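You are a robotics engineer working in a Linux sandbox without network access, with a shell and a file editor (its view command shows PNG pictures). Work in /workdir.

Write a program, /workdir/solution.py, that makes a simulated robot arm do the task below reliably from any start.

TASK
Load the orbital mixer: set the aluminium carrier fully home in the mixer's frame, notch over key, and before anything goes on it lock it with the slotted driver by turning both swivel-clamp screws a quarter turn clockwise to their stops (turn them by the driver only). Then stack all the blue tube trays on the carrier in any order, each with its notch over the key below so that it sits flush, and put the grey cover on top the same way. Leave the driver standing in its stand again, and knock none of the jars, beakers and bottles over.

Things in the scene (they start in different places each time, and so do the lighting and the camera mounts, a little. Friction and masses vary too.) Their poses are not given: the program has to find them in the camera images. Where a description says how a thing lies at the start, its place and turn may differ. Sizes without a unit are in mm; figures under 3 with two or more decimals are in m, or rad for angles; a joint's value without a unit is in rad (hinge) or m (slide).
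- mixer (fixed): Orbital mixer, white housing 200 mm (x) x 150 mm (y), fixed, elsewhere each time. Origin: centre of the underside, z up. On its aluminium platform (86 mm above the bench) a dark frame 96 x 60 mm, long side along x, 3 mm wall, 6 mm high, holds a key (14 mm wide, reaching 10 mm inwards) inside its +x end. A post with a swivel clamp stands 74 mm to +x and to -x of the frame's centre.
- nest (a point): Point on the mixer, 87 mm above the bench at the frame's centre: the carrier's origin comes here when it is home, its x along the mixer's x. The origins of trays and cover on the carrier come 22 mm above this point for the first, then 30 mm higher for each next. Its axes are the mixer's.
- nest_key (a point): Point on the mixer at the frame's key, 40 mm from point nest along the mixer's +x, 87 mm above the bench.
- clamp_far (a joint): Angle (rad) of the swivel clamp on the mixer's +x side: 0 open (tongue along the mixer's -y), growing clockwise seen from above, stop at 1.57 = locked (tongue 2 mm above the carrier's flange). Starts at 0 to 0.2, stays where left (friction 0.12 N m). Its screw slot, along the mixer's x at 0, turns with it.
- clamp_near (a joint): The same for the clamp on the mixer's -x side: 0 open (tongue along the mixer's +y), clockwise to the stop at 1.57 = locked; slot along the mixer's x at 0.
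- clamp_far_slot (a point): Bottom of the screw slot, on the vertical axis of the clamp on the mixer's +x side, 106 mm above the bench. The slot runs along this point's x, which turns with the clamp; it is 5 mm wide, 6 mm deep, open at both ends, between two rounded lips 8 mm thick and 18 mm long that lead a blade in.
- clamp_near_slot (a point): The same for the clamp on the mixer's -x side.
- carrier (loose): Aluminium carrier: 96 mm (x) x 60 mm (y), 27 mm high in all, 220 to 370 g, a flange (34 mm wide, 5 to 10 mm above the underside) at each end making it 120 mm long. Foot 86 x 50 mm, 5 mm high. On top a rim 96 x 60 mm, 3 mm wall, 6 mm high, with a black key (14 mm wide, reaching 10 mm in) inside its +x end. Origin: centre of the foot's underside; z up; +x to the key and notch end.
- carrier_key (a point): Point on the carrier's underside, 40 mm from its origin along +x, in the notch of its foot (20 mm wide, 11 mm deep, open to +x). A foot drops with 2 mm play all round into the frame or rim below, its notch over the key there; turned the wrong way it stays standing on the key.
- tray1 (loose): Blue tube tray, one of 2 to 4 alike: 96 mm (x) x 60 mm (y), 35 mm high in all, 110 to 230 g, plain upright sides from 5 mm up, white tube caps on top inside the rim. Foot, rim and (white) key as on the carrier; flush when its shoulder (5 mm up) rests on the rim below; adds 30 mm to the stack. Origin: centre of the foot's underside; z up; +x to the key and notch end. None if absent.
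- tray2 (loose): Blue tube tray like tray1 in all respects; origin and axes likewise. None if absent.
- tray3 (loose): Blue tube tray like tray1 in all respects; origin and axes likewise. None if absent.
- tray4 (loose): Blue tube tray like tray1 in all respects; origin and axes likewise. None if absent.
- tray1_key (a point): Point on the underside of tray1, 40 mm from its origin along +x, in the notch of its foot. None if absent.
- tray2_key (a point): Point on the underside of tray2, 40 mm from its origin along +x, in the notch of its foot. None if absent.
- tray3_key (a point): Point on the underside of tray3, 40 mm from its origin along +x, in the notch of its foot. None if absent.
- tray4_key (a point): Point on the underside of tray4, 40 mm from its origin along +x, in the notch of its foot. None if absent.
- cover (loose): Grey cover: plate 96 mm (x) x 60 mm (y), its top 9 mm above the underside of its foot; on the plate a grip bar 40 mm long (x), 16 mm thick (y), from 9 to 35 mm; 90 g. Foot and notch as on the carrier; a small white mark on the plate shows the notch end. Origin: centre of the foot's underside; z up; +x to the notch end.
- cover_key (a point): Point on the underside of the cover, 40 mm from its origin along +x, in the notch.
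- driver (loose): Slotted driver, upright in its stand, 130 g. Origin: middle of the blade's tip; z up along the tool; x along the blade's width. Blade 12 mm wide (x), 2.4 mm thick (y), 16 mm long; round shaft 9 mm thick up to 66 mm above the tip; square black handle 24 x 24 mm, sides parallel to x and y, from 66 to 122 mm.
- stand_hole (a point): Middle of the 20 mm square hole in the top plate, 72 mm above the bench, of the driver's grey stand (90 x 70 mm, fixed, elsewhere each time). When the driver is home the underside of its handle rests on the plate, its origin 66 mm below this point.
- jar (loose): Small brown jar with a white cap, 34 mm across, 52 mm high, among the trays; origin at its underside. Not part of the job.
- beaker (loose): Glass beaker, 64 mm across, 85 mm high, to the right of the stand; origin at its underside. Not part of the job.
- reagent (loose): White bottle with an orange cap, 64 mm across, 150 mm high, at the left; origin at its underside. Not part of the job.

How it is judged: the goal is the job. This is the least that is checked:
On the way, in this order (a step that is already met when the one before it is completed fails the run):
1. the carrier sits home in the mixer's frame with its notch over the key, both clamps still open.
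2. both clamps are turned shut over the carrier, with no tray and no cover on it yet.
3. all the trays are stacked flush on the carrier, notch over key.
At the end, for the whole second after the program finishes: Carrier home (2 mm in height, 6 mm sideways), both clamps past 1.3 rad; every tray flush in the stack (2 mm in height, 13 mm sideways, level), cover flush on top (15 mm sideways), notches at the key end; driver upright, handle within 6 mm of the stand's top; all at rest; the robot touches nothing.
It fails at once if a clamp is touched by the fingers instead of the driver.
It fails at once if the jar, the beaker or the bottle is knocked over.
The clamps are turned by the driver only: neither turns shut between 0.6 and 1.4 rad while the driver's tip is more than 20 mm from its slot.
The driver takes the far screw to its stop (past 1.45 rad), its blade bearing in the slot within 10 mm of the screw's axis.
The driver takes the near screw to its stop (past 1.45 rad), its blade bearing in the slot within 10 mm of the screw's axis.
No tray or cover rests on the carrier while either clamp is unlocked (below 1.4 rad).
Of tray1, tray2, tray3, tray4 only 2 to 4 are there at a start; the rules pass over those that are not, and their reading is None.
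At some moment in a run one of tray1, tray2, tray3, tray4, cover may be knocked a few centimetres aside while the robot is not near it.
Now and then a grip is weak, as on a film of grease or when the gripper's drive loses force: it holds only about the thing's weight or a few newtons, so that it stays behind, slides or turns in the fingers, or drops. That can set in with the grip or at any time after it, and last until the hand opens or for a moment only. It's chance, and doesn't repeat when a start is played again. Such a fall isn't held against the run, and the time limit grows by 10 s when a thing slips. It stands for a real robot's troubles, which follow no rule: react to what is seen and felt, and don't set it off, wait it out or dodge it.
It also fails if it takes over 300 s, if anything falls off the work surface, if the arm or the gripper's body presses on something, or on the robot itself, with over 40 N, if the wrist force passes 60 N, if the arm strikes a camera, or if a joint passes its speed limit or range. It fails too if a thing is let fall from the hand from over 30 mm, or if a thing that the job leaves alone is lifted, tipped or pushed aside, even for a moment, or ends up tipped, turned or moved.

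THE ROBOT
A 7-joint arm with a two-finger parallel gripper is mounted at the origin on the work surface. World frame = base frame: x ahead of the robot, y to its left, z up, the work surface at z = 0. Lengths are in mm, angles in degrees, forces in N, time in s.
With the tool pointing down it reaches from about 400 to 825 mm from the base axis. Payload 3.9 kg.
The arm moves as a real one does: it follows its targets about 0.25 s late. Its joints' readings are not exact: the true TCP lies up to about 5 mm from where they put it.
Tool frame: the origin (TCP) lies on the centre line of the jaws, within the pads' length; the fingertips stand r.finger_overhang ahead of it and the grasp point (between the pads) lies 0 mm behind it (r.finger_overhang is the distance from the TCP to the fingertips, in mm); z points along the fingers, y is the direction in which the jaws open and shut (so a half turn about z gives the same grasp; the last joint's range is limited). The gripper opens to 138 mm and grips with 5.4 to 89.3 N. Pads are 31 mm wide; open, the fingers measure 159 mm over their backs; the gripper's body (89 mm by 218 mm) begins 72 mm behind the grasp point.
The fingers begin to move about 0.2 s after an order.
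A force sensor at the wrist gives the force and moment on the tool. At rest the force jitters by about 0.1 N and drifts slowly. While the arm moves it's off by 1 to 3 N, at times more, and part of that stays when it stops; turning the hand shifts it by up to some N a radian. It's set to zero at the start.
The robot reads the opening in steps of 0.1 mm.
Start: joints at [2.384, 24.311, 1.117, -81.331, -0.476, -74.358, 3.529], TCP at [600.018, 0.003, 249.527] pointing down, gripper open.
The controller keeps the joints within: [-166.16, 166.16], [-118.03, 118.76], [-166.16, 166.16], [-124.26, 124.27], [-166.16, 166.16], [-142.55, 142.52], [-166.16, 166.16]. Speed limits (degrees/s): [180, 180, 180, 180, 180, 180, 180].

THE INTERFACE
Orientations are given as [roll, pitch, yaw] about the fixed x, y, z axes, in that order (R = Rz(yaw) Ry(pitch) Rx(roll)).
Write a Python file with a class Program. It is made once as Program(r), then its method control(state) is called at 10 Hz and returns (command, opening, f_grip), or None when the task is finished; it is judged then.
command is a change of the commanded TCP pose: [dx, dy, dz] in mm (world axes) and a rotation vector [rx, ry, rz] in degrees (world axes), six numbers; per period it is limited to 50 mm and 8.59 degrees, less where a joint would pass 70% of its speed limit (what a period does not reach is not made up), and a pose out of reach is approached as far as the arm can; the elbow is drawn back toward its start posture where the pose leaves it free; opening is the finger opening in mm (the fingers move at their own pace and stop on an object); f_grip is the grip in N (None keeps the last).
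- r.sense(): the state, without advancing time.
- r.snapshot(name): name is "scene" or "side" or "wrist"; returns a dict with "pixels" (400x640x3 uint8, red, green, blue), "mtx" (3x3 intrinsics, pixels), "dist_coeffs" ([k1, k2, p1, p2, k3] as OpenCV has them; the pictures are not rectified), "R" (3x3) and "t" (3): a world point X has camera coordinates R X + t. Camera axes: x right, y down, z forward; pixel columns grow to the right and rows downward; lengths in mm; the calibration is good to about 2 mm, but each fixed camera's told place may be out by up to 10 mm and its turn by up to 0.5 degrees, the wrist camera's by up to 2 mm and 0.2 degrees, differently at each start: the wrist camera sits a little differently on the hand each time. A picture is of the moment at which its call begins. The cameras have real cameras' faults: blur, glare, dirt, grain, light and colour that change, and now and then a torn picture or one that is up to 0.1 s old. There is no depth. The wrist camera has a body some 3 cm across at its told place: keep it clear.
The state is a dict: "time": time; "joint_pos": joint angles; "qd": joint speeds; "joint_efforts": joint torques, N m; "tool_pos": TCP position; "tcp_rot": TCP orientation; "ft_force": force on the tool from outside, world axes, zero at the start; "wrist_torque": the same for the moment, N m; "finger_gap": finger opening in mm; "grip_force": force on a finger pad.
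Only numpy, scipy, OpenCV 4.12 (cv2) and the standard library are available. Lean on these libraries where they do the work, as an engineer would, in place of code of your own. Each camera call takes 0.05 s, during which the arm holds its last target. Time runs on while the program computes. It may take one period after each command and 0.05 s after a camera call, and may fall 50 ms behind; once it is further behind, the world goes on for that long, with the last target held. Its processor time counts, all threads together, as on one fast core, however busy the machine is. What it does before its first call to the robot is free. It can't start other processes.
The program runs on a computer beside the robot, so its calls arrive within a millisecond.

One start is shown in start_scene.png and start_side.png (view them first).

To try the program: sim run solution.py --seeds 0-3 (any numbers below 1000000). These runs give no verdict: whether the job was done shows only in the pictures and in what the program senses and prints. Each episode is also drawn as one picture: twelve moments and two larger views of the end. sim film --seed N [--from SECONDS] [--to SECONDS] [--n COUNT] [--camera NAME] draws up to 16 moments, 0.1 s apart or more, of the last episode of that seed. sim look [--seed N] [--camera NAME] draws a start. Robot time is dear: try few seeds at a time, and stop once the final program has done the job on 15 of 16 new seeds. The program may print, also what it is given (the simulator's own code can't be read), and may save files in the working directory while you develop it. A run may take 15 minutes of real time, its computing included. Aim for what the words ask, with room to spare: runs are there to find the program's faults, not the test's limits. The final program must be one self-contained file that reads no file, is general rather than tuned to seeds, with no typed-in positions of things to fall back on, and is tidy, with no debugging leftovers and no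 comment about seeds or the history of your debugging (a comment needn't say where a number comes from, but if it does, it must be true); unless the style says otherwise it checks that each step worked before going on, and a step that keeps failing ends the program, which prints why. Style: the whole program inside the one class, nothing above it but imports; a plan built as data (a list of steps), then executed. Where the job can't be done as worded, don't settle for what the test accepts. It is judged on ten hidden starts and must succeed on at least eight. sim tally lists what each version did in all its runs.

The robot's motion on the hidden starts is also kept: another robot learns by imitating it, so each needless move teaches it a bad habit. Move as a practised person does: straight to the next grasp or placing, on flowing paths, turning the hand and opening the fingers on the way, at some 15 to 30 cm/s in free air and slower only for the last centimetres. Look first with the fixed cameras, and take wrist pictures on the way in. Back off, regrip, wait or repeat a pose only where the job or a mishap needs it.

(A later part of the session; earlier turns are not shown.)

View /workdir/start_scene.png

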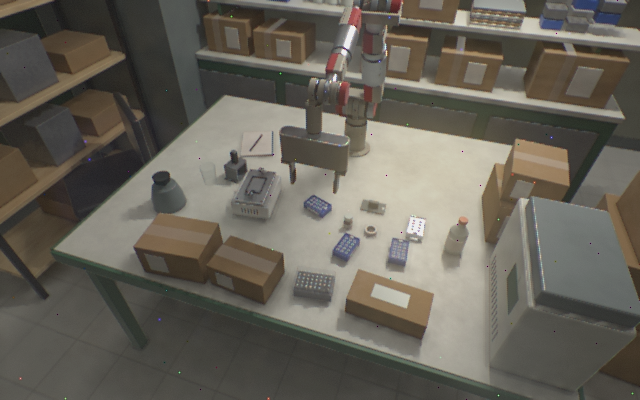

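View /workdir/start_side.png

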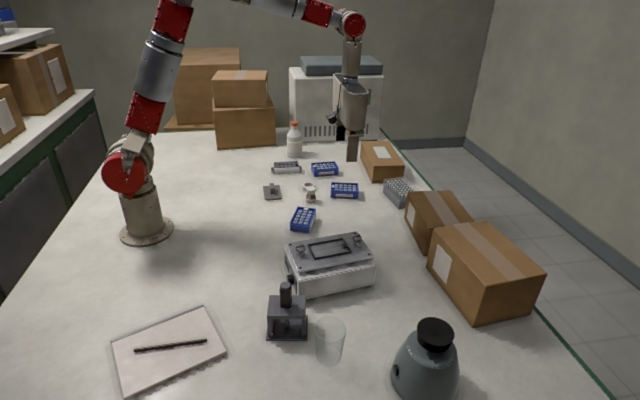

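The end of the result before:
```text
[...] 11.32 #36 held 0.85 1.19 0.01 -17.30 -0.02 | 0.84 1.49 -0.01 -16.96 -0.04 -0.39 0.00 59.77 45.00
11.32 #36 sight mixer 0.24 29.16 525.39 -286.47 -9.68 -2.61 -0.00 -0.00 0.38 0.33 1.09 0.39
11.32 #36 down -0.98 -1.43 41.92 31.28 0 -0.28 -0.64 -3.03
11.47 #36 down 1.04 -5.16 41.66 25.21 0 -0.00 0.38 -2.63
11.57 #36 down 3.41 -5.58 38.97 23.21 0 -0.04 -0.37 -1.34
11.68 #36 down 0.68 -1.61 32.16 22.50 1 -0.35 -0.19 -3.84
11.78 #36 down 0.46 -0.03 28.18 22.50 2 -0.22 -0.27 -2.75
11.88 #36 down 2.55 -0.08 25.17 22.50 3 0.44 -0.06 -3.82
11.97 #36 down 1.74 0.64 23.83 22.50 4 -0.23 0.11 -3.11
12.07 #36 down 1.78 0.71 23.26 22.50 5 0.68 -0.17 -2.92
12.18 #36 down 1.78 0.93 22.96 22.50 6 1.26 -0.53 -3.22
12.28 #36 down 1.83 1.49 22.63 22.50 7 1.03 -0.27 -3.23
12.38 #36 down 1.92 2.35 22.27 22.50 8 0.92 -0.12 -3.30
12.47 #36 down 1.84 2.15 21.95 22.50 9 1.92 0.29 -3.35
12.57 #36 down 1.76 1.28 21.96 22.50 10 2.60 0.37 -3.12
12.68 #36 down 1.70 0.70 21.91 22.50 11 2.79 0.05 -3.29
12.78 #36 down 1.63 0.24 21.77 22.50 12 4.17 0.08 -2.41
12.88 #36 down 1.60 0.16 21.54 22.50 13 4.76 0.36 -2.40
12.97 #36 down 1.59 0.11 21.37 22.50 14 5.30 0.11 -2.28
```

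```bash
cd /workdir && export OMP_NUM_THREADS=1 && cat > dev/mix3.py <<'E'
import sys; sys.path.insert(0,'dev')
from cal import *
from off2 import mk
from types import SimpleNamespace as NS
r=19; N=run(r)['notes']; F=run(r)['things'][0][1]; print('final',p.coords(F)[:4]); ims=[]
print([(n[1],n[3],round(n[4],2),np.round(n[6:9],1).tolist()) for n in N if n[2]=='sight' and n[1]<29])
for k in (29,30,31,32):
    v=V(r,k); h=[m for m in N if m[2]=='held' and m[1]==k][0]; p.hide(v,NS(kind='carrier',pose=v.hand@p.pose(*h[4:8])))
    n=[n for n in N if n[2]=='sight' and n[3]=='mixer' and n[1]==k][0]
    a=p.fit(v,'mixer',p.pose(*n[6:10]),[4,4,4,4,.01,.01]); ims.append(draw(v)); b=p.fit(v,'mixer',F,[4,4,4,4,.01,.01]); ims.append(draw(v))
    print(k,'vis %.2f'%p.visible(v,'mixer',F),'%.2f'%a[1],p.coords(a[0])[:4],'| %.2f'%b[1],p.coords(b[0])[:4])
sheet(ims,4)
E
python3 dev/mix3.py
```

View /workdir/pics/z.png

```text
final [ 530.81 -280.55    1.79   -2.86]
[(9, 'tray', np.float64(0.99), [491.2, -46.8, -0.7]), (10, 'tray', np.float64(0.77), [636.1, 38.7, -0.7]), (11, 'tray', np.float64(0.65), [611.6, 353.8, -0.7]), (12, 'carrier', np.float64(0.77), [447.8, 338.9, -0.7]), (12, 'cover', np.float64(0.57), [636.7, 189.2, -0.7]), (13, 'carrier', np.float64(0.81), [447.8, 338.7, -0.7]), (13, 'tray', np.float64(0.59), [411.0, 162.5, -0.7]), (14, 'tray', np.float64(0.58), [490.8, -45.8, -0.7]), (15, 'carrier', np.float64(0.8), [447.3, 338.4, -0.7]), (16, 'carrier', np.float64(0.87), [447.0, 338.3, -0.7]), (28, 'tray', np.float64(0.55), [412.0, 162.2, -0.7])]
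29 vis 0.41 0.60 [ 527.23 -286.36   -7.74   -2.66] | 0.69 [ 530.96 -279.29    3.53   -2.49]
30 vis 0.81 0.39 [ 527.28 -284.84   -7.     -2.9 ] | 0.60 [ 531.06 -278.38    2.97   -3.36]
31 vis 0.71 0.40 [ 526.64 -283.17   -7.69   -2.81] | 0.57 [ 531.13 -279.29    2.63   -2.82]
32 vis 0.34 0.33 [ 525.04 -289.31  -20.52   -2.59] | 0.68 [ 530.71 -279.79    2.94   -2.89]
```

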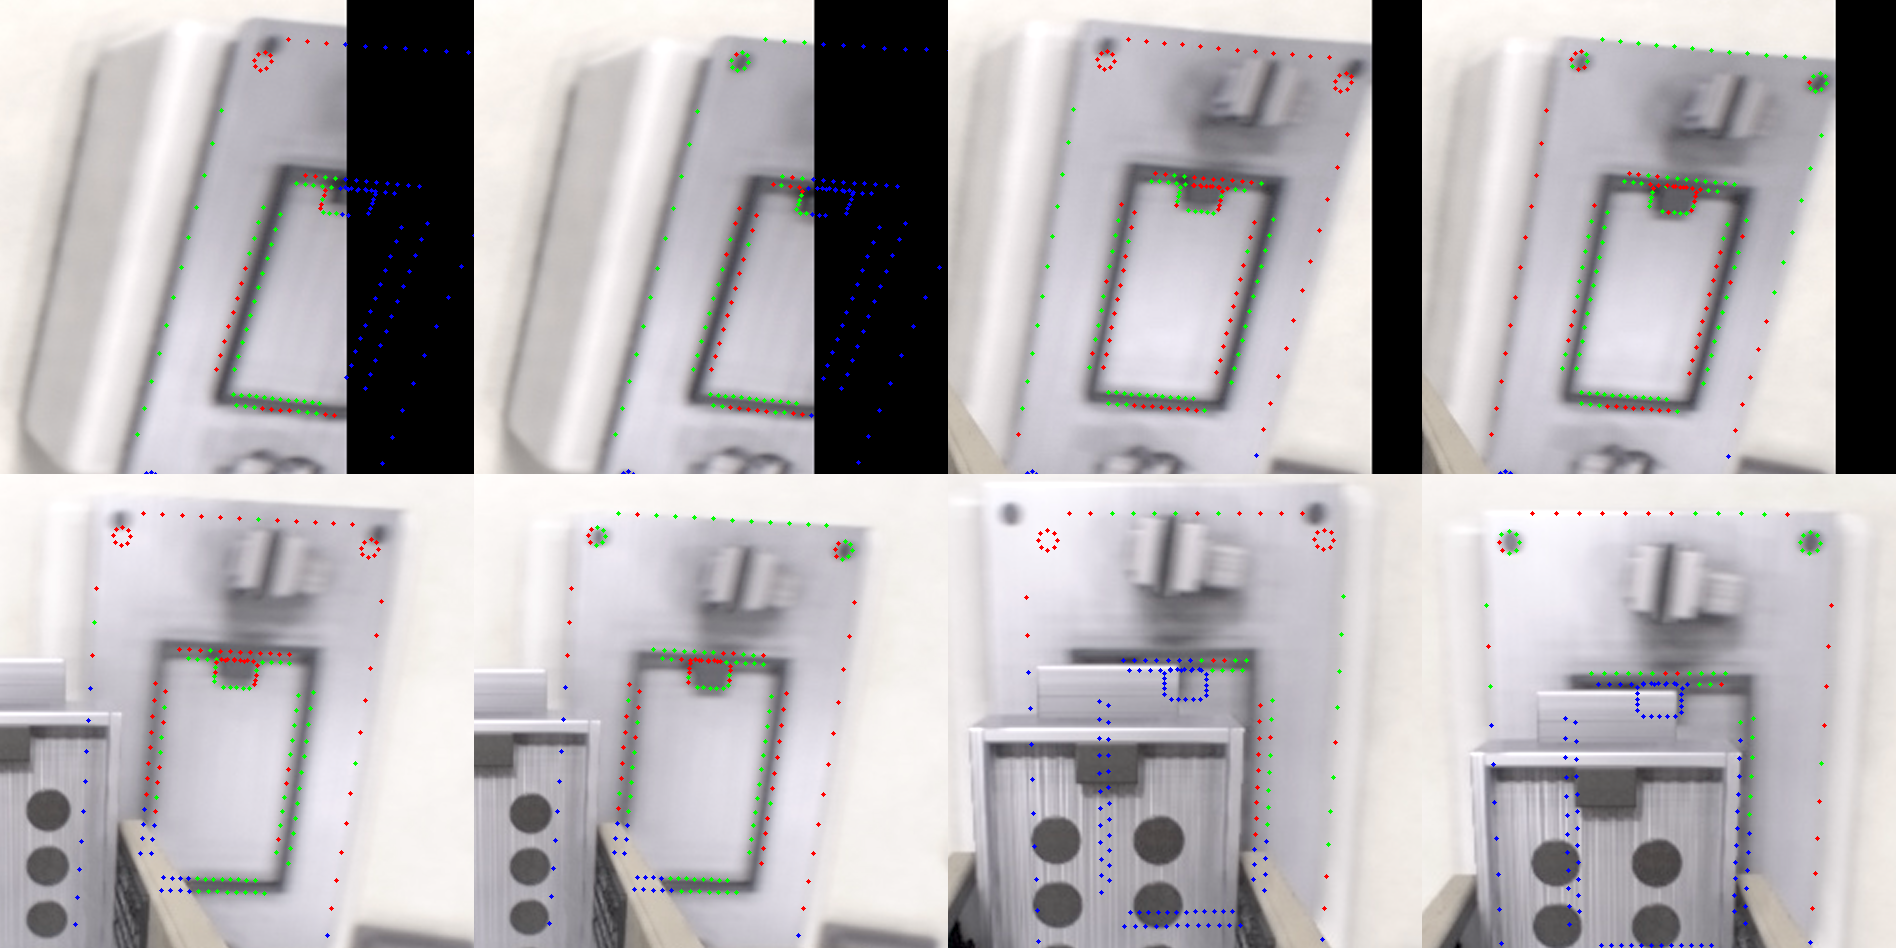

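```bash
cd /workdir && export OMP_NUM_THREADS=1 OPENBLAS_NUM_THREADS=1 && python3 - <<'E'
import sys; sys.path.insert(0,'dev')
from ed import *
sub('''        share = 0.65 if thing.kind != "mixer" else 0.2 if kind == "mixer" and view.speed < 170 else 0.4
''','''        sharp = view.speed < 170  # a blurred picture needs more of the mixer, and does not tell its height
        share = {"mixer": 0.2 if sharp else 0.5, "platform": 0.4}.get(kind, 0.65)
''')
sub('''free = thing.kind == "mixer" or thing.astray''','''free = thing.kind == "mixer" and sharp or thing.astray''')
sub('''        settled = kind == "platform" or kind == "mixer" and len(thing.sightings) > 2
        if not settled and (quality < needed + 0.2 or thing.seen < 0 or kind == "driver"):
''','''        if kind != "platform" and (quality < needed + 0.2 or thing.seen < 0 or kind == "driver"):
''')
sub('''        if quality < needed:
            return False
''','''        if quality < needed or thing.kind == "mixer" and abs(pose[2, 3] - self.MIXER_HEIGHT) > 5.5:
            return False
''')
sub('''        levels = [guess[2, 3]]
''','''        levels = [self.MIXER_HEIGHT if kind == "mixer" else guess[2, 3]]
''')
sub('''        self.stack.append(self.add("mixer", self.best_spot(self.bench_scores(views, "mixer"))[0]))
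''','''        mixer = self.best_spot(self.bench_scores(views, "mixer"))[0]
        self.stack.append(self.add("mixer", mixer @ self.pose(z=self.MIXER_HEIGHT)))
''')
sub('''    FINGER_BIAS =''','''    MIXER_HEIGHT = 1.8  # the height at which the mixer's outline usually fits
    FINGER_BIAS =''')
E
cat > dev/mix4.py <<'E'
import sys,numpy as np
sys.path.insert(0,'dev'); sys.path.insert(0,'.')
from pic import load,pix; from noted import Program
from multiprocessing import Pool
np.set_printoptions(precision=1,suppress=True,linewidth=200)
class R:
    finger_overhang=11.
    def __init__(s,d): s.S=d['shots']; s.k=0
    def sense(s): return s.S[s.k][1]
    def snapshot(s,n): c=s.S[s.k][2]; s.k+=1; return dict(c,pixels=pix(c))
def f(r):
    d=load(r); p=Program(R(d)); p.state=p.r.sense(); p.calibrate_wrist(); p.survey(); N=d['notes']; F=p.coords(d['things'][0][1]); m=p.stack[0]; c=p.only('carrier')
    e=[n[1] for n in N if n[2]=='insert'][0]; o=''
    while p.r.k<e:
        k=p.r.k; v=p.wrist_view(); h=[n for n in N if n[2]=='held' and n[1]==k]
        if h: c.pose=v.hand@p.pose(*h[0][4:8]); p.hide(v,c)
        else:
            for t in p.loose('tray')[:2]:
                if t.seen<0: p.sight(v,t)
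        if (h and v.hand[1,3]<100 or len(m.sightings)<2 and p.visible(v,'mixer',m.pose)>.7) and p.sight(v,m): o+=' v%.0f%s'%(v.speed,(p.coords(m.pose)-F)[:3])
    return '%2d z%.1f final err %s '%(r,F[2],(p.coords(m.pose)-F)[:4])+o
if __name__=='__main__':
    for l in Pool(4).map(f,range(20)): print(l)
E
python3 dev/mix4.py
```

```text
 0 z3.2 final err [-0.   2.8  1.9 -0.2]  v0[0.1 3.4 2.8] v257[0.1 3.6 2.8] v217[0.  3.2 2. ] v151[-0.   2.8  1.9]
 1 z2.4 final err [-0.3  0.1 -0.   0.1]  v0[-0.6  0.4  0.6] v131[-0.6  0.4  0.5] v349[-0.6  0.4  0.5] v318[-0.6  0.4  0.5] v85[-0.3  0.1 -0. ]
 2 z2.5 final err [ 0.1 -0.1 -0.6  0. ]  v247[-0.6  0.  -0.7] v272[-0.4  0.2 -0.7] v283[-0.3  0.3 -0.7] v159[-0.1 -0.1 -0.6] v64[ 0.1 -0.1 -0.6]
 3 z2.2 final err [-0.3  0.3  0.2 -0.2]  v0[-0.5 -0.  -0.1] v120[-0.5 -0.  -0.1] v288[-0.5 -0.  -0.1] v248[-0.5  0.  -0.1] v154[-0.5  0.1  0. ] v65[-0.3  0.3  0.2]
 4 z2.9 final err [-0.4 -0.1 -0.5 -0.1]  v0[-0.6 -0.4 -0.8] v120[-0.6 -0.4 -0.9] v288[-0.6 -0.4 -0.9] v249[-0.6 -0.4 -0.9] v154[-0.5 -0.3 -0.7] v65[-0.4 -0.1 -0.5]
 5 z2.9 final err [-0.4  2.6  2.5 -0.2]  v0[-0.5  2.5  2.3] v86[-0.5  2.8  2.7] v255[-0.5  2.9  2.7] v223[-0.5  2.8  2.3] v153[-0.4  2.6  2.5]
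 6 z1.8 final err [-0.   0.5  0.1 -0.1]  v109[0.  0.8 1.3] v209[-0.1  0.5  1. ] v255[-0.1  0.6  0.8] v220[0.  0.7 0.6] v94[-0.   0.5  0.1]
 7 z2.2 final err [ 0.1  0.2 -0.6 -0. ]  v148[-0.9  0.2 -0.7] v328[-0.9  0.2 -0.7] v267[-0.8  0.4 -0.7] v255[-0.8  0.3 -0.7] v218[-0.7  0.3 -0.7] v90[ 0.1  0.2 -0.6]
 8 z1.8 final err [ 0.1  0.2 -0.1  0.1]  v248[ 0.4  1.4 -0. ] v254[ 0.3  1.2 -0. ] v207[ 0.2  1.1 -0. ] v100[ 0.1  0.2 -0.1]
 9 z2.3 final err [-0.   0.4  0.3 -0. ]  v0[-0.1  0.5  0.8] v113[-0.2  0.6  0.8] v285[-0.1  0.6  0.8] v259[-0.1  0.6  0.8] v160[-0.1  0.5  0.6] v64[-0.   0.4  0.3]
10 z2.5 final err [-0.2 -0.  -0.5  0. ]  v1[-0.9 -0.  -0.2] v122[-0.9  0.  -0. ] v318[-0.8  0.1 -0. ] v286[-0.8  0.2 -0. ] v237[-0.7  0.3 -0. ] v104[-0.2 -0.  -0.5]
11 z1.7 final err [ 0.1 -0.1 -0.1  0. ]  v185[-0.3 -0.8  0.1] v282[-0.  -0.3  0.1] v257[0.1 0.1 0.1] v220[0.2 0.5 0.1] v94[ 0.1 -0.1 -0.1]
12 z2.8 final err [-0.3 -0.2 -0.8 -0. ]  v0[-0.4 -0.4 -0.8] v91[-0.4 -0.4 -0.8] v250[-0.4 -0.4 -0.8] v240[-0.4 -0.3 -0.8] v238[-0.4 -0.3 -0.8] v107[-0.3 -0.2 -0.8]
13 z2.5 final err [-0.   0.5 -0.6 -0.1]  v273[-0.3  1.2 -0.7] v320[-0.2  1.2 -0.7] v292[-0.1  1.3 -0.7] v165[-0.   0.5 -0.6]
14 z1.2 final err [ 0.3  0.1  0.3 -0. ]  v292[0.9 0.8 0.6] v249[0.6 0.9 0.6] v202[0.5 0.7 0.6] v99[0.3 0.1 0.3]
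15 z1.6 final err [0.  0.2 0.4 0. ]  v109[-0.   0.6  2. ] v209[-0.   0.6  2. ] v254[0.1 0.9 2. ] v217[0.1 0.9 1.6] v93[0.  0.2 0.4]
16 z1.9 final err [-0.1  0.1  0.   0. ]  v318[-0.4  0.1 -0.1] v304[-0.2  0.4 -0.1] v276[-0.2  0.2 -0.1] v143[-0.1  0.1  0. ]
17 z1.5 final err [0.1 0.  0.4 0. ]  v0[ 0.  -0.1  0.6] v110[ 0.  -0.1  0.6] v279[ 0.1 -0.1  0.6] v264[ 0.1 -0.   0.6] v215[0.1 0.  0.6] v80[0.1 0.  0.4]
18 z2.4 final err [ 0.8 -0.  -0.4  0.3]  v282[ 0.4  1.3 -0.6] v316[ 0.5  1.3 -0.6] v109[ 0.8 -0.  -0.4]
19 z1.8 final err [ 0.1  0.3 -0.1  0. ]  v268[-0.1  1.7  0. ] v259[0.1 1.6 0. ] v164[-0.1  1.1  0.6] v67[ 0.1  0.3 -0.1]
```

```bash
cd /workdir && export OMP_NUM_THREADS=1 && python3 dev/show.py 5 0 17 down,held | grep -e mixer -e platform -e rest -e seated | cut -c1-110; python3 - <<'E'
import sys; sys.path.insert(0,'dev')
from cal import *
F=run(5)['things'][0][1]; print(p.coords(F)); v=V(5,9); print(np.linalg.norm(v.eye-F[:3,3]-(0,0,86)), p.visible(v,'mixer',F))
E
```

```text
0.10 #8 things mixer tray tray stand bottle driver carrier cover roll jar
3.29 #9 sight mixer 0.54 0.30 603.88 -233.09 3.83 -3.96 0.00 -0.00 0.12 0.36 0.47 0.12
9.89 #33 sight mixer 0.67 254.92 602.91 -235.42 -1.14 -3.90 0.00 -0.00 0.08 0.25 0.32 0.12
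10.14 #34 sight mixer 0.57 233.84 604.43 -232.81 2.23 -3.91 -0.00 -0.00 0.08 0.14 0.23 0.08
10.39 #35 sight mixer 0.57 222.87 604.89 -232.72 2.69 -4.06 -0.00 -0.00 0.08 0.11 0.25 0.09
10.64 #36 sight mixer 0.59 153.31 604.70 -232.61 3.97 -4.17 0.00 -0.00 0.08 0.17 0.62 0.11
10.89 #37 sight mixer 0.91 63.00 604.88 -234.59 2.88 -3.68 0.00 -0.00 0.11 0.14 0.43 0.11
13.39 #39 rest 0.85 604.84 -234.22 88.80 -3.73 | 0.82 604.75 -233.94 88.72 -3.76 0.18 0.67
13.39 #39 seated carrier 0.12 0.15 -1.02 0.01 0.00 0.00
13.64 #40 sight platform 0.70 43.16 605.04 -234.56 2.53 -3.64 0.00 -0.00 0.10 0.15 0.31 0.10
13.89 #41 sight platform 0.78 75.17 605.15 -234.63 2.91 -3.63 0.00 -0.00 0.10 0.13 0.34 0.10
14.14 #42 sight platform 0.87 79.35 604.93 -234.72 2.98 -3.60 0.00 -0.00 0.11 0.14 0.42 0.10
14.39 #43 sight platform 0.87 122.98 604.89 -234.71 2.21 -3.68 0.00 -0.00 0.09 0.11 0.25 0.08
14.64 #44 sight platform 0.64 178.36 603.93 -234.29 0.15 -3.76 0.00 -0.00 0.32 0.28 0.77 0.14
14.89 #45 sight platform 0.72 186.20 604.33 -233.01 -1.19 -3.39 -0.00 -0.00 0.18 0.31 0.65 0.13
15.14 #46 sight platform 0.87 121.58 604.70 -234.29 1.14 -3.56 -0.00 -0.00 0.12 0.35 0.53 0.12
15.39 #47 sight platform 0.94 42.24 604.94 -234.32 0.68 -3.74 -0.00 -0.00 0.10 0.47 0.74 0.13
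15.64 #48 sight platform 0.86 18.84 605.05 -234.23 0.50 -3.80 -0.00 -0.00 0.10 0.50 0.78 0.14
15.89 #49 sight platform 0.90 18.90 605.06 -234.10 0.17 -3.76 -0.00 -0.00 0.11 0.53 0.82 0.14
[ 604.85 -234.51    2.89   -3.76    0.     -0.  ]
406.04513088542336 0.7686170212765958
```

```bash
cd /workdir; cat dev/noted.py
```

```bash
cd /workdir; cat dev/mix4.py; cat dev/ed.py; sim tally
```

```text
from types import SimpleNamespace

import cv2
import numpy as np
from numpy.lib.stride_tricks import sliding_window_view
from scipy.ndimage import maximum_filter
from scipy.spatial.transform import Rotation


class Program:
    """Loads the orbital mixer: carrier, both clamps, every tray, cover.

    The fixed cameras find things roughly; the wrist camera fits edge models to them on the way in and
    watches what is held. Steps are generators that yield once per control period, and motion is a sum
    of overlapping strokes. A pose is a 4x4 matrix or its coordinates (x, y, z, yaw, pitch, roll), in mm
    and degrees. The "hand" frame is the tool frame turned over, so that its z points up like a part's.
    """

    class Setback(Exception):
        """A step did not work; it may be tried again."""

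    class Stuck(Setback):
        """A part does not go into its place."""

    class Thing:
        """What is known of one thing in the scene."""

        def __init__(self, kind, pose):
            self.kind, self.pose = kind, pose
            self.sightings = []  # (coordinates, their errors) from the wrist camera
            self.seen = self.tried = -np.inf  # when that camera last found it, and last looked for it
            self.astray = False  # dropped or badly seated: its height and tilt are unknown
            self.blocked = 0  # how often the way to it was not clear

    # Visible outlines in each thing's frame: (shape, x, y, size x, size y, top z, bottom z, shade, weight).
    # Shade is +1 if brighter inside, -1 if darker, 0 if either. A "hole" is a box with walls facing inwards,
    # a "plinth" one whose foot juts out by 5 mm.
    PLATFORM = [("box", 0, 0, 192.8, 109.2, 86, 82, 0, 1)] + [
        ("disc", 88 * i, 46.8 * j, 6.4, 6.4, 86.6, 86.6, -1, 0.3) for i in (-1, 1) for j in (-1, 1)]
    OUTLINES = {
        "tray": [("box", 0, 0, 96, 60, 35, 5, -1, 1), ("box", 40.2, 0, 9.7, 14.2, 34.7, 34.7, 1, 0.7)] + [
            ("disc", 15.52 * i - 3, 16.53 * j, size, size, 32, 32, shade, 0.05)
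            for i in range(-2, 3) for j in (-1, 0, 1) for size, shade in ((11.2, 1), (6.4, -1))],
        "carrier": [("box", 0, 0, 95.6, 60, 27, 27, 0, 0.8), ("box", 40.1, 0, 9.2, 13.7, 26.6, 26.6, -1, 0.5)] + [
            ("disc", 15.93 * i - 26.6, 12 * j, 11.2, 11.2, 22.3, 22.3, -1, 0.2) for i in range(4) for j in (-1, 1)],
        "cover": [("box", 0, 0, 95.4, 59.5, 9, 5, -1, 1), ("box", 40, 0, 9.9, 14.3, 9.3, 9.3, 1, 0.7),
                  ("box", 0, 0, 37.5, 15, 35, 35, 0, 0.3)],
        "mixer": PLATFORM + [("box", 0, 0, 96, 60, 92, 86, -1, 1), ("hole", 0, 0, 90, 54, 92, 86, 1, 1),
                             ("box", 40, 0, 10, 14, 92, 86, -1, 0.5)],
        "platform": PLATFORM,
        "stand": [("plinth", 0, 0, 80, 60, 72, 0, -1, 1), ("box", 0, 0, 80, 60, 72, 72, 0, 0.6),
                  ("box", 0, 0, 24, 24, 126, 74, -1, 0.3)],
        "driver": [("box", 0, 0, 22.6, 22.6, 122, 72, -1, 0.6), ("box", 0, 0, 23, 23, 121, 121, 0, 0.4),
                   ("disc", 0, 0, 20.7, 20.7, 126, 126, 0, 1)],
        "jar": [("disc", 0, 0, 32, 32, 52, 52, 0, 1), ("disc", 0, 0, 33, 33, 52, 2, 0, 0.5)],
        "roll": [("disc", 0, 0, 47, 47, 19, 19, 1, 1), ("disc", 0, 0, 32, 32, 19, 19, -1, 1)],
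        "bottle": [("disc", 0, 0, 28.5, 28.5, 150, 136, 1, 1)],
    }
    # Bulk to keep clear of: (centre x, size x, size y, height); a size y of 0 makes it round.
    SOLIDS = {
        "tray": [(0, 96, 60, 35)], "carrier": [(0, 96, 60, 27), (0, 120, 34, 10)],
        "cover": [(0, 96, 60, 9), (0, 40, 16, 35)], "stand": [(0, 90, 70, 72)], "driver": [(0, 24, 24, 125)],
        "mixer": [(0, 200, 150, 86), (0, 96, 60, 92), (74, 26, 56, 112), (-74, 26, 56, 112)],
        "jar": [(0, 34, 0, 52)], "roll": [(0, 48, 0, 20)], "bottle": [(0, 70, 0, 150)],
    }
    # Grasps, the usual one first: (hand's yaw on the part, width between the jaws, TCP height on the part).
    GRASPS = {"tray": [(0, 60, 22), (90, 96, 27)], "carrier": [(0, 60, 21), (90, 96, 26)],
              "cover": [(0, 16, 26), (90, 40, 26)], "driver": [(0, 24, 92)]}
    # Turns worth telling apart, by symmetry; the mixer's far clamp is on the side away from the robot.
    YAW_SPANS = {"mixer": 180, "stand": 180, "driver": 90, "jar": 1, "roll": 1, "bottle": 1}
    RISE = {"mixer": 87, "carrier": 22, "tray": 30}  # from a thing's origin to that of the part seated on it
    CLAMPS = {"far": 74, "near": -74}
    SLOT_HEIGHT, DRIVER_HOME = 106, 6  # heights of a slot's bottom and of the stowed driver's tip
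    SCREW_START = 5.7  # the middle of the range in which a screw starts
    BLADE_PLAY = 26  # the blade turns this far from the middle of a slot before it bears
    MIXER_HEIGHT = 1.8  # the height at which the mixer's outline usually fits
    FINGER_BIAS = (-0.5, -0.22, 2.85)  # where the fingertips' outline fits when the camera is as told
    START = (600.018, 0.003, 249.527, 0, 0, 0)  # the hand's commanded pose at the start
    SPEED, ACCELERATION, TURN_SPEED, TURN_ACCELERATION = 260, 520, 66, 150
    GRIP, JAW_ROOM = 45, 16  # grip force; least opening beyond a part's width
    TRIES, GRID = 5, 3.0  # attempts at a step; spacing of the spots searched on the bench

    def __init__(self, r):
        cv2.setNumThreads(1)
        self.r = r
        self.models = {kind: self.edge_points(outlines) for kind, outlines in self.OUTLINES.items()}
        self.bulk = {kind: self.solid_points(solids) for kind, solids in self.SOLIDS.items()}
        self.bench = np.arange(282, 770, self.GRID), np.arange(-560, 600, self.GRID)

        # Motion: where the strokes lead, and what has been commanded so far.
        self.state, self.goal, self.sent, self.strokes = None, np.array(self.START), self.pose(*self.START), []
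        self.opening, self.clock, self.last_command, self.last_picture = 138.0, 0.0, 0.0, -1.0

        # Camera corrections: wrist mount (mm), fixed pictures' centres (pixels), fixed cameras' errors (mm).
        self.mount, self.centring, self.errors = np.zeros(3), {}, []

        # The scene: `stack` is the mixer and what is seated on it, `area` the x and y range of the loose parts.
        self.things, self.stack, self.clutter, self.area, self.driver_home = [], [], {}, None, None
        self.screws = {name: SimpleNamespace(x=x, angle=self.SCREW_START, torques=[], travel=0)
                       for name, x in self.CLAMPS.items()}

        # The held part: its pose in the hand now and when gripped, and when it last stood on something.
        self.held, self.grip, self.first_grip, self.width, self.rested = None, None, None, 0.0, 0.0
        self.job = self.run()

    def control(self, state):
        self.state = state
        if next(self.job, "finished") == "finished":
            return None
        self.clock += self.period()
        self.last_command = self.r.sense()["time"]
        self.strokes = [s for s in self.strokes if s.start + s.duration > self.clock]
        wanted = self.pose(*self.target())
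        shift = wanted[:3, 3] - self.sent[:3, 3]
        turn = Rotation.from_matrix(wanted[:3, :3] @ self.sent[:3, :3].T).as_rotvec(degrees=True)
        shift *= 48 / max(np.linalg.norm(shift), 48)
        turn *= 8.5 / max(np.linalg.norm(turn), 8.5)
        self.sent[:3, 3] += shift
        self.sent[:3, :3] = Rotation.from_rotvec(turn, degrees=True).as_matrix() @ self.sent[:3, :3]
        return np.r_[shift, turn], self.opening, self.GRIP

    # ---------------------------------------------------------------- the plan

    def run(self):
        try:
            self.calibrate_wrist()
            self.survey()
            plan = [(self.load, "carrier"), (self.lock, "far"), (self.lock, "near"), (self.stow, "driver")]
            plan += [(self.load, "tray")] * len(self.loose("tray"))
            plan += [(self.recount, "tray"), (self.load, "cover"), (self.leave, "mixer")]
            for step, subject in plan:
                yield from self.attempt(step, subject)
        except RuntimeError as reason:
            print(f"Stopped: {reason}")
            return
        print(f"Mixer loaded with {len(self.stack) - 3} trays.")

    def attempt(self, step, subject):
        """Run one step, again from where things then stand after each setback."""
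        for _ in range(self.TRIES):
            try:
                return (yield from step(subject))
            except self.Setback as reason:
                print(f"{self.state['time']:.1f} s, {step.__name__} {subject}: {reason}")
                self.halt()
                yield
        raise RuntimeError(f"'{step.__name__} {subject}' failed {self.TRIES} times")

    def load(self, kind):
        """Fetch one part and seat it on the stack."""
        if self.held is None:
            part = min(self.loose(kind), key=lambda p: (p.blocked, not p.astray, self.choose_grasp(p).cost))
            if not (yield from self.pick(part)):
                yield from self.set_aside()
                if not (yield from self.pick(part)):
                    yield from self.set_aside()
                    raise self.Setback("no grasp serves to seat it")
        part, below = self.held, self.stack[-1]

        def seat():
            x, y, z, yaw = self.coords(below.pose)[:4]
            return self.pose(x, y, z + self.RISE[below.kind], yaw)

        # The carrier's flanges pass close by the clamps well before its foot enters the frame.
        yield from self.insert(seat, below, depth=20 if kind == "carrier" else 5, play=1.1)
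        yield from self.release()
        offset = self.coords(np.linalg.inv(seat()) @ part.pose)
        self.note("seated", kind, *offset)
        # The plain cover shows its height poorly; that was felt while it was held.
        if np.abs(offset).max() > 5 or kind != "cover" and self.proud(part, seat()) > 3.6:
            part.astray = True
            raise self.Setback("it does not sit flush")
        self.stack.append(part)

    def lock(self, clamp):
        """Turn one clamp's screw to its stop with the driver."""
        mixer, screw = self.stack[0], self.screws[clamp]
        if self.held is None:
            yield from self.pick(self.only("driver"))
            self.driver_home = self.held.pose[:3, 3]
        # Of the slot's two directions, take the one that leaves the last joint room for the turn.
        along = 0 if -35 < self.holding(mixer.pose)[3] - self.bearing(mixer.pose[:2, 3]) < 145 else 180

        def slot():
            return mixer.pose @ self.pose(screw.x, 0, self.SLOT_HEIGHT, along - screw.angle)

        try:
            yield from self.insert(slot, mixer, depth=6, play=2)
        except self.Stuck:
            if not any(s.torques for s in self.screws.values()):  # the square handle may hide a crosswise blade
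                self.first_grip = self.grip = self.grip @ self.pose(yaw=90)
            raise
        for _ in range(self.TRIES):
            if (yield from self.turn_screw(screw)):
                return
            yield from self.regrip()
            yield from self.descend(lambda: self.holding(slot()), None, 0, play=4)
        raise self.Setback("the grip stays weak")

    def stow(self, kind):
        """Stand the driver where it was taken from."""
        driver = self.only(kind)
        if self.held is None:
            yield from self.pick(driver)
        home = self.pose(*self.driver_home, self.coords(driver.pose)[3])
        yield from self.insert(lambda: home, None, depth=66, play=2.5)
        yield from self.release()
        self.note("stowed", *(driver.pose[:3, 3] - home[:3, 3]))
        if np.abs(driver.pose[:3, 3] - home[:3, 3]).max() > 7:
            raise self.Setback("the driver is not home")

    def recount(self, kind):
        """Make sure with the fixed cameras that no tray is left on the bench."""
        for _ in range(len(self.find_trays(self.fixed_views(1)))):
            yield from self.attempt(self.load, kind)

    def leave(self, _):
        """Lift the open hand clear of the finished stack."""
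        self.stroke(self.up(60))
        yield from self.wait(1.2)

    def note(self, *values):
        pass

    # ---------------------------------------------------------------- handling

    def choose_grasp(self, part):
        """The clear grasp that needs least turning; `direct` says whether it also serves to seat the part.

        Where the gripper's body would not fit, the hand stands off-centre with its jaws wider, and
        closing them slides the part to the middle."""
        x, y, _, yaw = self.coords(part.pose)[:4]
        mixer, obstacles, options = self.coords(self.stack[0].pose), self.obstacles(part), []
        obstacles = obstacles[np.hypot(obstacles[:, 0] - x, obstacles[:, 1] - y) < 190]
        for offset, width, height in self.GRASPS[part.kind]:
            for shift in (0,) if offset or part.kind == "driver" else (0, -11, 11, -22, 22, -32, 32):
                centre = self.apply(part.pose, np.array([0, shift, height]))
                opening = width + self.JAW_ROOM + 2 * abs(shift)
                swept = [(0, 0, 52, 30, -height)] if shift else []
                room = self.room(np.r_[centre, yaw + offset], self.hand_shapes(opening) + swept, obstacles)
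                spare = 0 if part.kind == "driver" else np.clip(room - 14, 0, 7)
                for turn in (0,) if part.kind == "driver" else (offset, offset + 180):
                    final = self.reachable_yaw(mixer[3] + turn, mixer)
                    direct = abs(final - self.bearing(mixer)) < 160 and not (offset and part.kind == "carrier")
                    for hand_yaw in self.reachable_yaw(yaw + turn, centre) + np.array([-360, 0, 360]):
                        twist = abs(hand_yaw - self.bearing(centre))
                        cost = (abs(hand_yaw - self.goal[3]) + abs(final - hand_yaw) + 3 * max(twist - 160, 0)
                                + 400 * bool(offset) + 8 * abs(shift) + 600 * (not direct)
                                + 300 * max((6 if shift else 8) - room, 0) + 0.2 * np.hypot(x, y))
                        if twist < 186:
                            options.append(SimpleNamespace(
                                hand=np.r_[centre, hand_yaw, 0, 0], turn=turn, width=width, height=height,
                                shift=shift, opening=min(opening + 2 * round(spare), 138), play=4 + spare / 2,
                                room=room, direct=direct, cost=cost))
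        return min(options, key=lambda option: option.cost)

    def pick(self, part):
        """Fly to a part, refining its pose on the way, and grip it. Returns whether it can be seated so."""
        grasp, part.sightings, arrived = self.choose_grasp(part), [], None
        self.route(self.hover(part, grasp))
        while True:
            if not self.rising():
                self.opening = grasp.opening
            if self.watch(part):
                grasp = self.choose_grasp(part)
                self.nudge(self.hover(part, grasp), 3)
            if self.remaining() < 0.4:
                if len(part.sightings) > 1 and self.state["time"] - part.seen < 0.6:
< truncated lines 269-928 >
...k("it slipped out of the fingers")

    def slipping(self):
        """Whether the grip has lost its force, or the part has slid in it by more than the camera's doubt."""
        self.check_held()
        slid = np.linalg.norm((self.grip - self.first_grip)[:3, 3])
        return self.state["grip_force"] < 0.5 * self.GRIP or slid > (5 if self.held.kind in ("cover", "driver") else 3)

    def fit_held(self, view, grip, along, down, pitch):
        """Fit the held part with the given slack along the pads, down them and about the jaws' axis."""
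        axes = np.abs(self.grip[:3, :3].T).round()
        slack = np.r_[axes @ (along, 0.1, down), (axes @ (0.01, pitch, 0.1))[::-1]]
        pose, quality, _ = self.fit(view, self.held.kind, view.hand @ grip, slack + 0.01)
        return np.linalg.inv(view.hand) @ pose, quality

    def learn_grip(self):
        """Measure where a part lies along the pads just after they have closed on it."""
        view = self.wrist_view()
        kind, askew = self.held.kind, self.held.astray and self.held.pose[2, 3] > 15
        grip, quality = self.fit_held(view, self.grip, 1 if kind == "driver" else 3,
                                      3 * (askew or kind in ("tray", "carrier")), 3 * askew)
        self.note("grip", self.width, quality, *self.coords(self.grip), "|", *self.coords(grip))
        self.first_grip = self.grip = grip if quality > 0.5 else self.grip
        self.held.pose, self.rested = view.hand @ self.grip, self.clock

    def track_held(self, view):
        """Follow the held part, which a weak grip lets slide down the pads or turn between them."""
        self.check_held()
        driver = self.held.kind == "driver"
        grip, quality = self.fit_held(view, self.first_grip, 0 if driver else 0.3, 0.05 if driver else 2, 0)
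        moved, better = self.fit_held(view, self.grip, 0 if driver else 3, 3, 0 if driver else 3)
        if max(quality, better) < (0.35 if driver else 0.6):
            guesses = [self.pose(z=-drop, pitch=pitch) @ self.grip for drop in (-5, 0, 5, 10, 16, 23)
                       for pitch in ((0,) if driver else (-16, -8, 0, 8, 16))]
            moved, better = max((self.fit_held(view, guess, 0 if driver else 3, 3, 0 if driver else 3)
                                 for guess in guesses), key=lambda result: result[1])
        self.note("held", quality, *self.coords(grip)[:4], "|", better, *self.coords(moved), self.state["finger_gap"], self.state["grip_force"])
        if better > max(quality + 0.15, 0.5):
            self.grip = moved
        elif quality > 0.45:
            self.grip = grip
        self.held.pose = view.hand @ self.grip

    # ---------------------------------------------------------------- pictures

    def view(self, shot, pixels):
        camera = np.eye(4)
        camera[:3, :3], camera[:3, 3] = shot["R"], shot["t"]
        rgb = pixels.astype(np.float32)
        grey = cv2.GaussianBlur(rgb[..., 0] + rgb[..., 1], (0, 0), 0.7)
        return SimpleNamespace(rgb=rgb, grey=grey, camera=camera, eye=np.linalg.inv(camera)[:3, 3],
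                               mtx=np.array(shot["mtx"]), lens=np.array(shot["dist_coeffs"]),
                               clear=np.pad(np.ones(np.subtract(grey.shape, 8), np.uint8), 4))

    def fixed_views(self, count):
        views = []
        for name in ("scene", "side"):
            shots = [self.r.snapshot(name) for _ in range(count)]
            views.append(self.view(shots[0], np.median([shot["pixels"] for shot in shots], axis=0)))
            views[-1].mtx[:2, 2] += self.centring.get(name, 0)
            for part in self.stack[1:]:
                self.hide(views[-1], part)
        return views

    def wrist_view(self, masked=True):
        """A wrist picture with its camera pose corrected and the gripper masked out."""
        self.state = self.r.sense()
        shot = self.r.snapshot("wrist")
        view = self.view(shot, shot["pixels"])
        view.hand, view.time = self.hand(), self.state["time"]
        view.speed = 8 * np.abs(self.state["qd"][:6]).max() + 2 * abs(self.state["qd"][6])
        correction = view.hand[:3, :3] @ self.mount
        view.camera, view.eye = view.camera @ self.pose(*correction), view.eye - correction
        view.clear[311:] = 0
        if masked:
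            for side in (-1, 1):
                y = side * (self.state["finger_gap"] / 2 + np.array([-0.5, 11.5]))
                self.mask(view, self.apply(view.hand, self.corners((-16, 16), y, (-12, 72))), 1)
                self.mask(view, self.apply(view.hand, self.corners((-16, 18), (y[0], side * 110), (62, 72))), 2)
        self.last_picture = view.time
        return view

    @staticmethod
    def corners(xs, ys, zs):
        return np.array([(x, y, z) for x in xs for y in ys for z in zs], float)

    def mask(self, view, points, border):
        hull = cv2.convexHull(np.rint(self.project(view, points)).astype(np.int32))
        cv2.fillConvexPoly(view.clear, hull, 0)
        cv2.polylines(view.clear, [hull], True, 0, 2 * border + 1)

    def hide(self, view, part):
        bulk = self.bulk[part.kind]
        self.mask(view, self.apply(part.pose, np.vstack([bulk, bulk * (1, 1, 0)])), 4)

    def project(self, view, points):
        """Pixels of world points; far quicker on large grids than cv2.projectPoints, which adds derivatives."""
        p = self.apply(view.camera, points)
        x, y = (np.clip(p[..., i] / np.maximum(p[..., 2], 1), -1.3, 1.3) for i in (0, 1))
        k1, k2, p1, p2, k3 = view.lens
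        r2 = x * x + y * y
        gain = 1 + r2 * (k1 + r2 * (k2 + r2 * k3))
        bent = np.stack([x * gain + 2 * p1 * x * y + p2 * (r2 + 2 * x * x),
                         y * gain + 2 * p2 * x * y + p1 * (r2 + 2 * y * y)], -1)
        return bent * np.diag(view.mtx)[:2] + view.mtx[:2, 2]

    def plan_pixels(self, view, xs, ys, z):
        return self.project(view, np.stack(np.broadcast_arrays(xs[:, None], ys[None, :], z), -1))

    @staticmethod
    def sample(image, pixels):
        return cv2.remap(image, pixels.astype(np.float32), None, cv2.INTER_LINEAR, borderMode=cv2.BORDER_REPLICATE)

    def tint(self, view):
        """Orange (+) against blue (-), relative to the bench's colour."""
        bench = self.plan_pixels(view, self.bench[0][::8], self.bench[1][::8], 0)
        white = np.median(self.sample(view.rgb, bench)[self.sample(view.clear, bench) > 0], axis=0) + 1
        red, _, blue = cv2.split(cv2.GaussianBlur(view.rgb, (0, 0), 0.8) / white)
        return red - blue

    def image(self, view, kind):
        """The picture in which a kind's edges are sought: the bottle is known by its orange cap."""
        return 100 + 40 * np.maximum(self.tint(view), 0.15) if kind == "bottle" else view.grey

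    # ---------------------------------------------------------------- edge models

    @staticmethod
    def edge_points(outlines):
        """Sample outlines into rows of (x, y, top z, bottom z, normal x, normal y, shade, weight, size, jut)."""
        rows = []
        for shape, x, y, sx, sy, top, bottom, shade, weight in outlines:
            if shape == "disc":
                angles = np.linspace(0, 2 * np.pi, 8 if sx < 15 else 24, endpoint=False)
                normals = np.c_[np.cos(angles), np.sin(angles)]
                points = normals * sx / 2
            else:
                points, normals = [], []
                for normal in np.array([(1, 0), (0, 1), (-1, 0), (0, -1)]):
                    along = normal[::-1] * (sx, sy)
                    count = 12 if np.abs(along).max() > 45 else 5
                    points += [normal * (sx, sy) / 2 + u * along for u in np.linspace(-0.36, 0.36, count)]
                    normals += [normal] * count
            sign = -1 if shape == "hole" else 1
            rows += [(x + p[0], y + p[1], top, bottom, *(sign * n), sign * shade, weight / len(points), sx,
                      5 * (shape == "plinth")) for p, n in zip(points, normals)]
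        return np.array(rows, float)

    def silhouette(self, model, pose, eye):
        """World points and normals of a model's edges; a wall that faces the camera shows its lower edge."""
        normals = model[:, 4:6] @ pose[:3, :2].T
        top, bottom = self.apply(pose, model[:, :3]), self.apply(pose, model[:, [0, 1, 3]]) + model[:, 9:] * normals
        slope = model[:, 9:] / np.maximum(model[:, 2:3] - model[:, 3:4], 1)
        facing = ((eye - top) * (normals + slope * pose[:3, 2])).sum(1) > 0
        return np.where(facing[:, None], bottom, top), normals

    def visible(self, view, kind, pose):
        model = self.models[kind]
        pixels = self.project(view, self.silhouette(model, pose, view.eye)[0])
        return np.average(self.sample(view.clear, pixels[None])[0], weights=model[:, 7])

    def scores(self, view, kind, xs, ys, z, yaws):
        """How well the picture's edge directions match an upright model, for each yaw, x and y."""
        model, image, step = self.models[kind], self.image(view, kind), xs[1] - xs[0]
        model = model[model[:, 8] > 7]
        pad = int(np.hypot(*model[:, :2].T).max() / step) + 2
        wide = [grid[0] + step * np.arange(-pad, len(grid) + pad) for grid in (xs, ys)]
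        levels, angles, maps = np.unique(model[:, 2:4]), np.arange(8, dtype=np.float32) * np.float32(np.pi / 8), []
        for level in levels:
            pixels = self.plan_pixels(view, *wide, z + level)
            plan = self.sample(image, pixels)
            gx, gy = cv2.Sobel(plan, -1, 0, 1) / 8, cv2.Sobel(plan, -1, 1, 0) / 8
            size = np.hypot(gx, gy) + 1e-3
            strength = size / np.hypot(size, 0.03 * plan + 2) * self.sample(view.clear, pixels)
            cosines = [(gx * np.cos(a) + gy * np.sin(a)) / size for a in angles]
            signed = [cv2.GaussianBlur(c * c * c * strength, (3, 3), 0.7) for c in cosines]
            either = [cv2.GaussianBlur((1.5 * c * c - 0.75) * strength, (3, 3), 0.7) for c in cosines]
            maps.append(signed + [-m for m in signed] + either)
        windows = sliding_window_view(np.array(maps), (len(xs), len(ys)), axis=(2, 3))
        centre, weights = np.array([xs.mean(), ys.mean(), z]), (model[:, 7] / model[:, 7].sum()).astype(np.float32)
        result = []
        for yaw in yaws:
            points, normals = self.silhouette(model, self.pose(*centre, yaw), view.eye)
            points -= centre
            direction = np.rint(np.arctan2(normals[:, 1], normals[:, 0]) / angles[1]).astype(int)
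            channel = np.where(model[:, 6] == 0, 16 + direction % 8, (direction + 8 * (model[:, 6] > 0)) % 16)
            i, j = np.rint(points[:, :2] / step).astype(int).T + pad
            result.append(np.tensordot(weights, windows[np.abs(points[:, 2:] - levels).argmin(1), channel, i, j], 1))
        return np.array(result)

    def fit(self, view, kind, pose, slack, reaches=(5, 3, 2)):
        """Fit a model's edges to a picture from a pose that is good to `slack` in its own six coordinates.

        Returns the pose, the share of the visible edges that were found on it, and its standard errors."""
        model, image, shift, prior = self.models[kind], self.image(view, kind), np.zeros(6), 1 / np.square(slack)
        for reach in reaches:
            points, normals = self.silhouette(model, pose, view.eye)
            pixels = self.project(view, points)
            along = self.project(view, points + np.cross(pose[:3, 2], normals)) - pixels
            along /= np.linalg.norm(along, axis=1, keepdims=True) + 1e-9
            across = along[:, ::-1] * (1, -1)
            across *= np.sign(((self.project(view, points + normals) - pixels) * across).sum(1))[:, None]

            # Find the nearest strong edge of the right shade across each model point.
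            offsets = np.arange(-reach - 1, reach + 1.1, 0.5)
            lines = pixels[:, None] + offsets[:, None] * across[:, None]
            profile = sum(self.sample(image, lines + k * along[:, None]) for k in (-0.7, 0.7)) / 2
            slope, offsets, rows = profile[:, 2:] - profile[:, :-2], offsets[2:-2], np.arange(len(model))
            slope = np.where(model[:, 6:7] == 0, np.abs(slope), -model[:, 6:7] * slope)
            peaks = (slope[:, 1:-1] >= slope[:, :-2]) & (slope[:, 1:-1] > slope[:, 2:])
            best = (slope[:, 1:-1] * peaks * np.exp(-(offsets / reach) ** 2)).argmax(1)
            a, b, c = (slope[rows, best + k] for k in range(3))
            contrast, clear = b / (profile.mean(1) + 30), self.sample(view.clear, pixels[None])[0] > 0
            usable = peaks[rows, best] & (contrast > 0.015) & clear
            found = np.where(usable, offsets[best] + 0.25 * (a - c) / np.minimum(a - 2 * b + c, -1e-3), 0)

            # Move the pose onto those edges by reweighted least squares.
            moves = [*pose[:3, :3].T] + [np.radians(np.cross(pose[:3, k], points - pose[:3, 3])) for k in (2, 1, 0)]
            jacobian = np.stack([((self.project(view, points + m) - pixels) * across).sum(1) for m in moves], 1)
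            change = np.zeros(6)
            for scale in (reach, reach / 2, reach / 3, reach / 3):
                weight = 4 * usable * np.clip(contrast / 0.08, 0, 1)
                weighted = jacobian.T * weight / (1 + ((found - jacobian @ change) / scale) ** 2) ** 2
                normal = weighted @ jacobian + np.diag(prior)
                change = np.linalg.solve(normal, weighted @ found - prior * shift)
            shift += change
            pose = pose @ self.pose(*change)
        hits = usable & (np.abs(found - jacobian @ change) < 0.9)
        self.dbg = pixels, across, found, usable, found - jacobian @ change
        quality = model[hits, 7].sum() / max(model[clear, 7].sum(), 0.2 * model[:, 7].sum())
        return pose, quality, np.sqrt(np.diag(np.linalg.inv(normal)))

    # ---------------------------------------------------------------- geometry

    @staticmethod
    def pose(x=0.0, y=0.0, z=0.0, yaw=0.0, pitch=0.0, roll=0.0):
        matrix = np.eye(4)
        matrix[:3, :3] = Rotation.from_euler("xyz", [roll, pitch, yaw], degrees=True).as_matrix()
        matrix[:3, 3] = x, y, z
        return matrix

    @staticmethod
    def coords(matrix):
        return np.r_[matrix[:3, 3], Rotation.from_matrix(matrix[:3, :3]).as_euler("xyz", degrees=True)[::-1]]

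    @staticmethod
    def apply(matrix, points):
        return points @ matrix[:3, :3].T + matrix[:3, 3]

    @staticmethod
    def up(height):
        return np.array([0, 0, height, 0, 0, 0], float)

    @staticmethod
    def wrap(angle, period=360):
        return (angle + period / 2) % period - period / 2

    @staticmethod
    def bearing(point):
        return np.degrees(np.arctan2(point[1], point[0]))

    def reachable_yaw(self, yaw, point):
        """The turn of the hand, equal to a yaw, that the last joint can make at a point."""
        return self.bearing(point) + self.wrap(yaw - self.bearing(point))
```

```text
import sys,numpy as np
sys.path.insert(0,'dev'); sys.path.insert(0,'.')
from pic import load,pix; from noted import Program
from multiprocessing import Pool
np.set_printoptions(precision=1,suppress=True,linewidth=200)
class R:
    finger_overhang=11.
    def __init__(s,d): s.S=d['shots']; s.k=0
    def sense(s): return s.S[s.k][1]
    def snapshot(s,n): c=s.S[s.k][2]; s.k+=1; return dict(c,pixels=pix(c))
def f(r):
    d=load(r); p=Program(R(d)); p.state=p.r.sense(); p.calibrate_wrist(); p.survey(); N=d['notes']; F=p.coords(d['things'][0][1]); m=p.stack[0]; c=p.only('carrier')
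    e=[n[1] for n in N if n[2]=='insert'][0]; o=''
    while p.r.k<e:
        k=p.r.k; v=p.wrist_view(); h=[n for n in N if n[2]=='held' and n[1]==k]
        if h: c.pose=v.hand@p.pose(*h[0][4:8]); p.hide(v,c)
        else:
            for t in p.loose('tray')[:2]:
                if t.seen<0: p.sight(v,t)
        if (h and v.hand[1,3]<100 or len(m.sightings)<2 and p.visible(v,'mixer',m.pose)>.7) and p.sight(v,m): o+=' v%.0f%s'%(v.speed,(p.coords(m.pose)-F)[:3])
    return '%2d z%.1f final err %s '%(r,F[2],(p.coords(m.pose)-F)[:4])+o
if __name__=='__main__':
    for l in Pool(4).map(f,range(20)): print(l)
def sub(a,b,f='/workdir/dev/noted.py'):
    s=open(f).read(); assert s.count(a)==1,(s.count(a),a); open(f,'w').write(s.replace(a,b))
def between(a,b,new,f='/workdir/dev/noted.py'):
    s=open(f).read(); assert s.count(a)==1,(s.count(a),a); i=s.index(a); j=s.index(b,i); open(f,'w').write(s[:i]+new+s[j:])
version 1, dev/probe0.py: 16 runs, on seeds 0-15; peak wrist force 1 N, highest fall 0 mm, largest shift of a thing to be left alone 0 mm
version 2, dev/probe1.py: 1 runs, on seeds 0; peak wrist force 3 N, highest fall 0 mm, largest shift of a thing to be left alone 0 mm
version 3, dev/run.py: 1 runs, on seeds 5; peak wrist force 18 N, highest fall 0 mm, largest shift of a thing to be left alone 0 mm
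version 4, dev/run.py: 14 runs, on seeds 0-12; peak wrist force 22 N, highest fall 52 mm, largest shift of a thing to be left alone 0 mm
version 5, dev/probe2.py: 24 runs, on seeds 100-123; peak wrist force 1 N, highest fall 0 mm, largest shift of a thing to be left alone 0 mm
version 6, dev/run.py: 10 runs, on seeds 13,103,117-118,204,206-207,213; peak wrist force 20 N, highest fall 0 mm, largest shift of a thing to be left alone 0 mm
version 7, dev/force.py: 1 runs, on seeds 11; peak wrist force 45 N, highest fall 0 mm, largest shift of a thing to be left alone 0 mm
version 8, dev/force.py: 1 runs, on seeds 11; peak wrist force 22 N, highest fall 0 mm, largest shift of a thing to be left alone 0 mm
version 9, solution.py: 8 runs, on seeds 200-207; peak wrist force 25 N, highest fall 0 mm, largest shift of a thing to be left alone 0 mm
version 10, solution.py as it stands: 8 runs, on seeds 208-215; peak wrist force 20 N, highest fall 0 mm, largest shift of a thing to be left alone 0 mm
```

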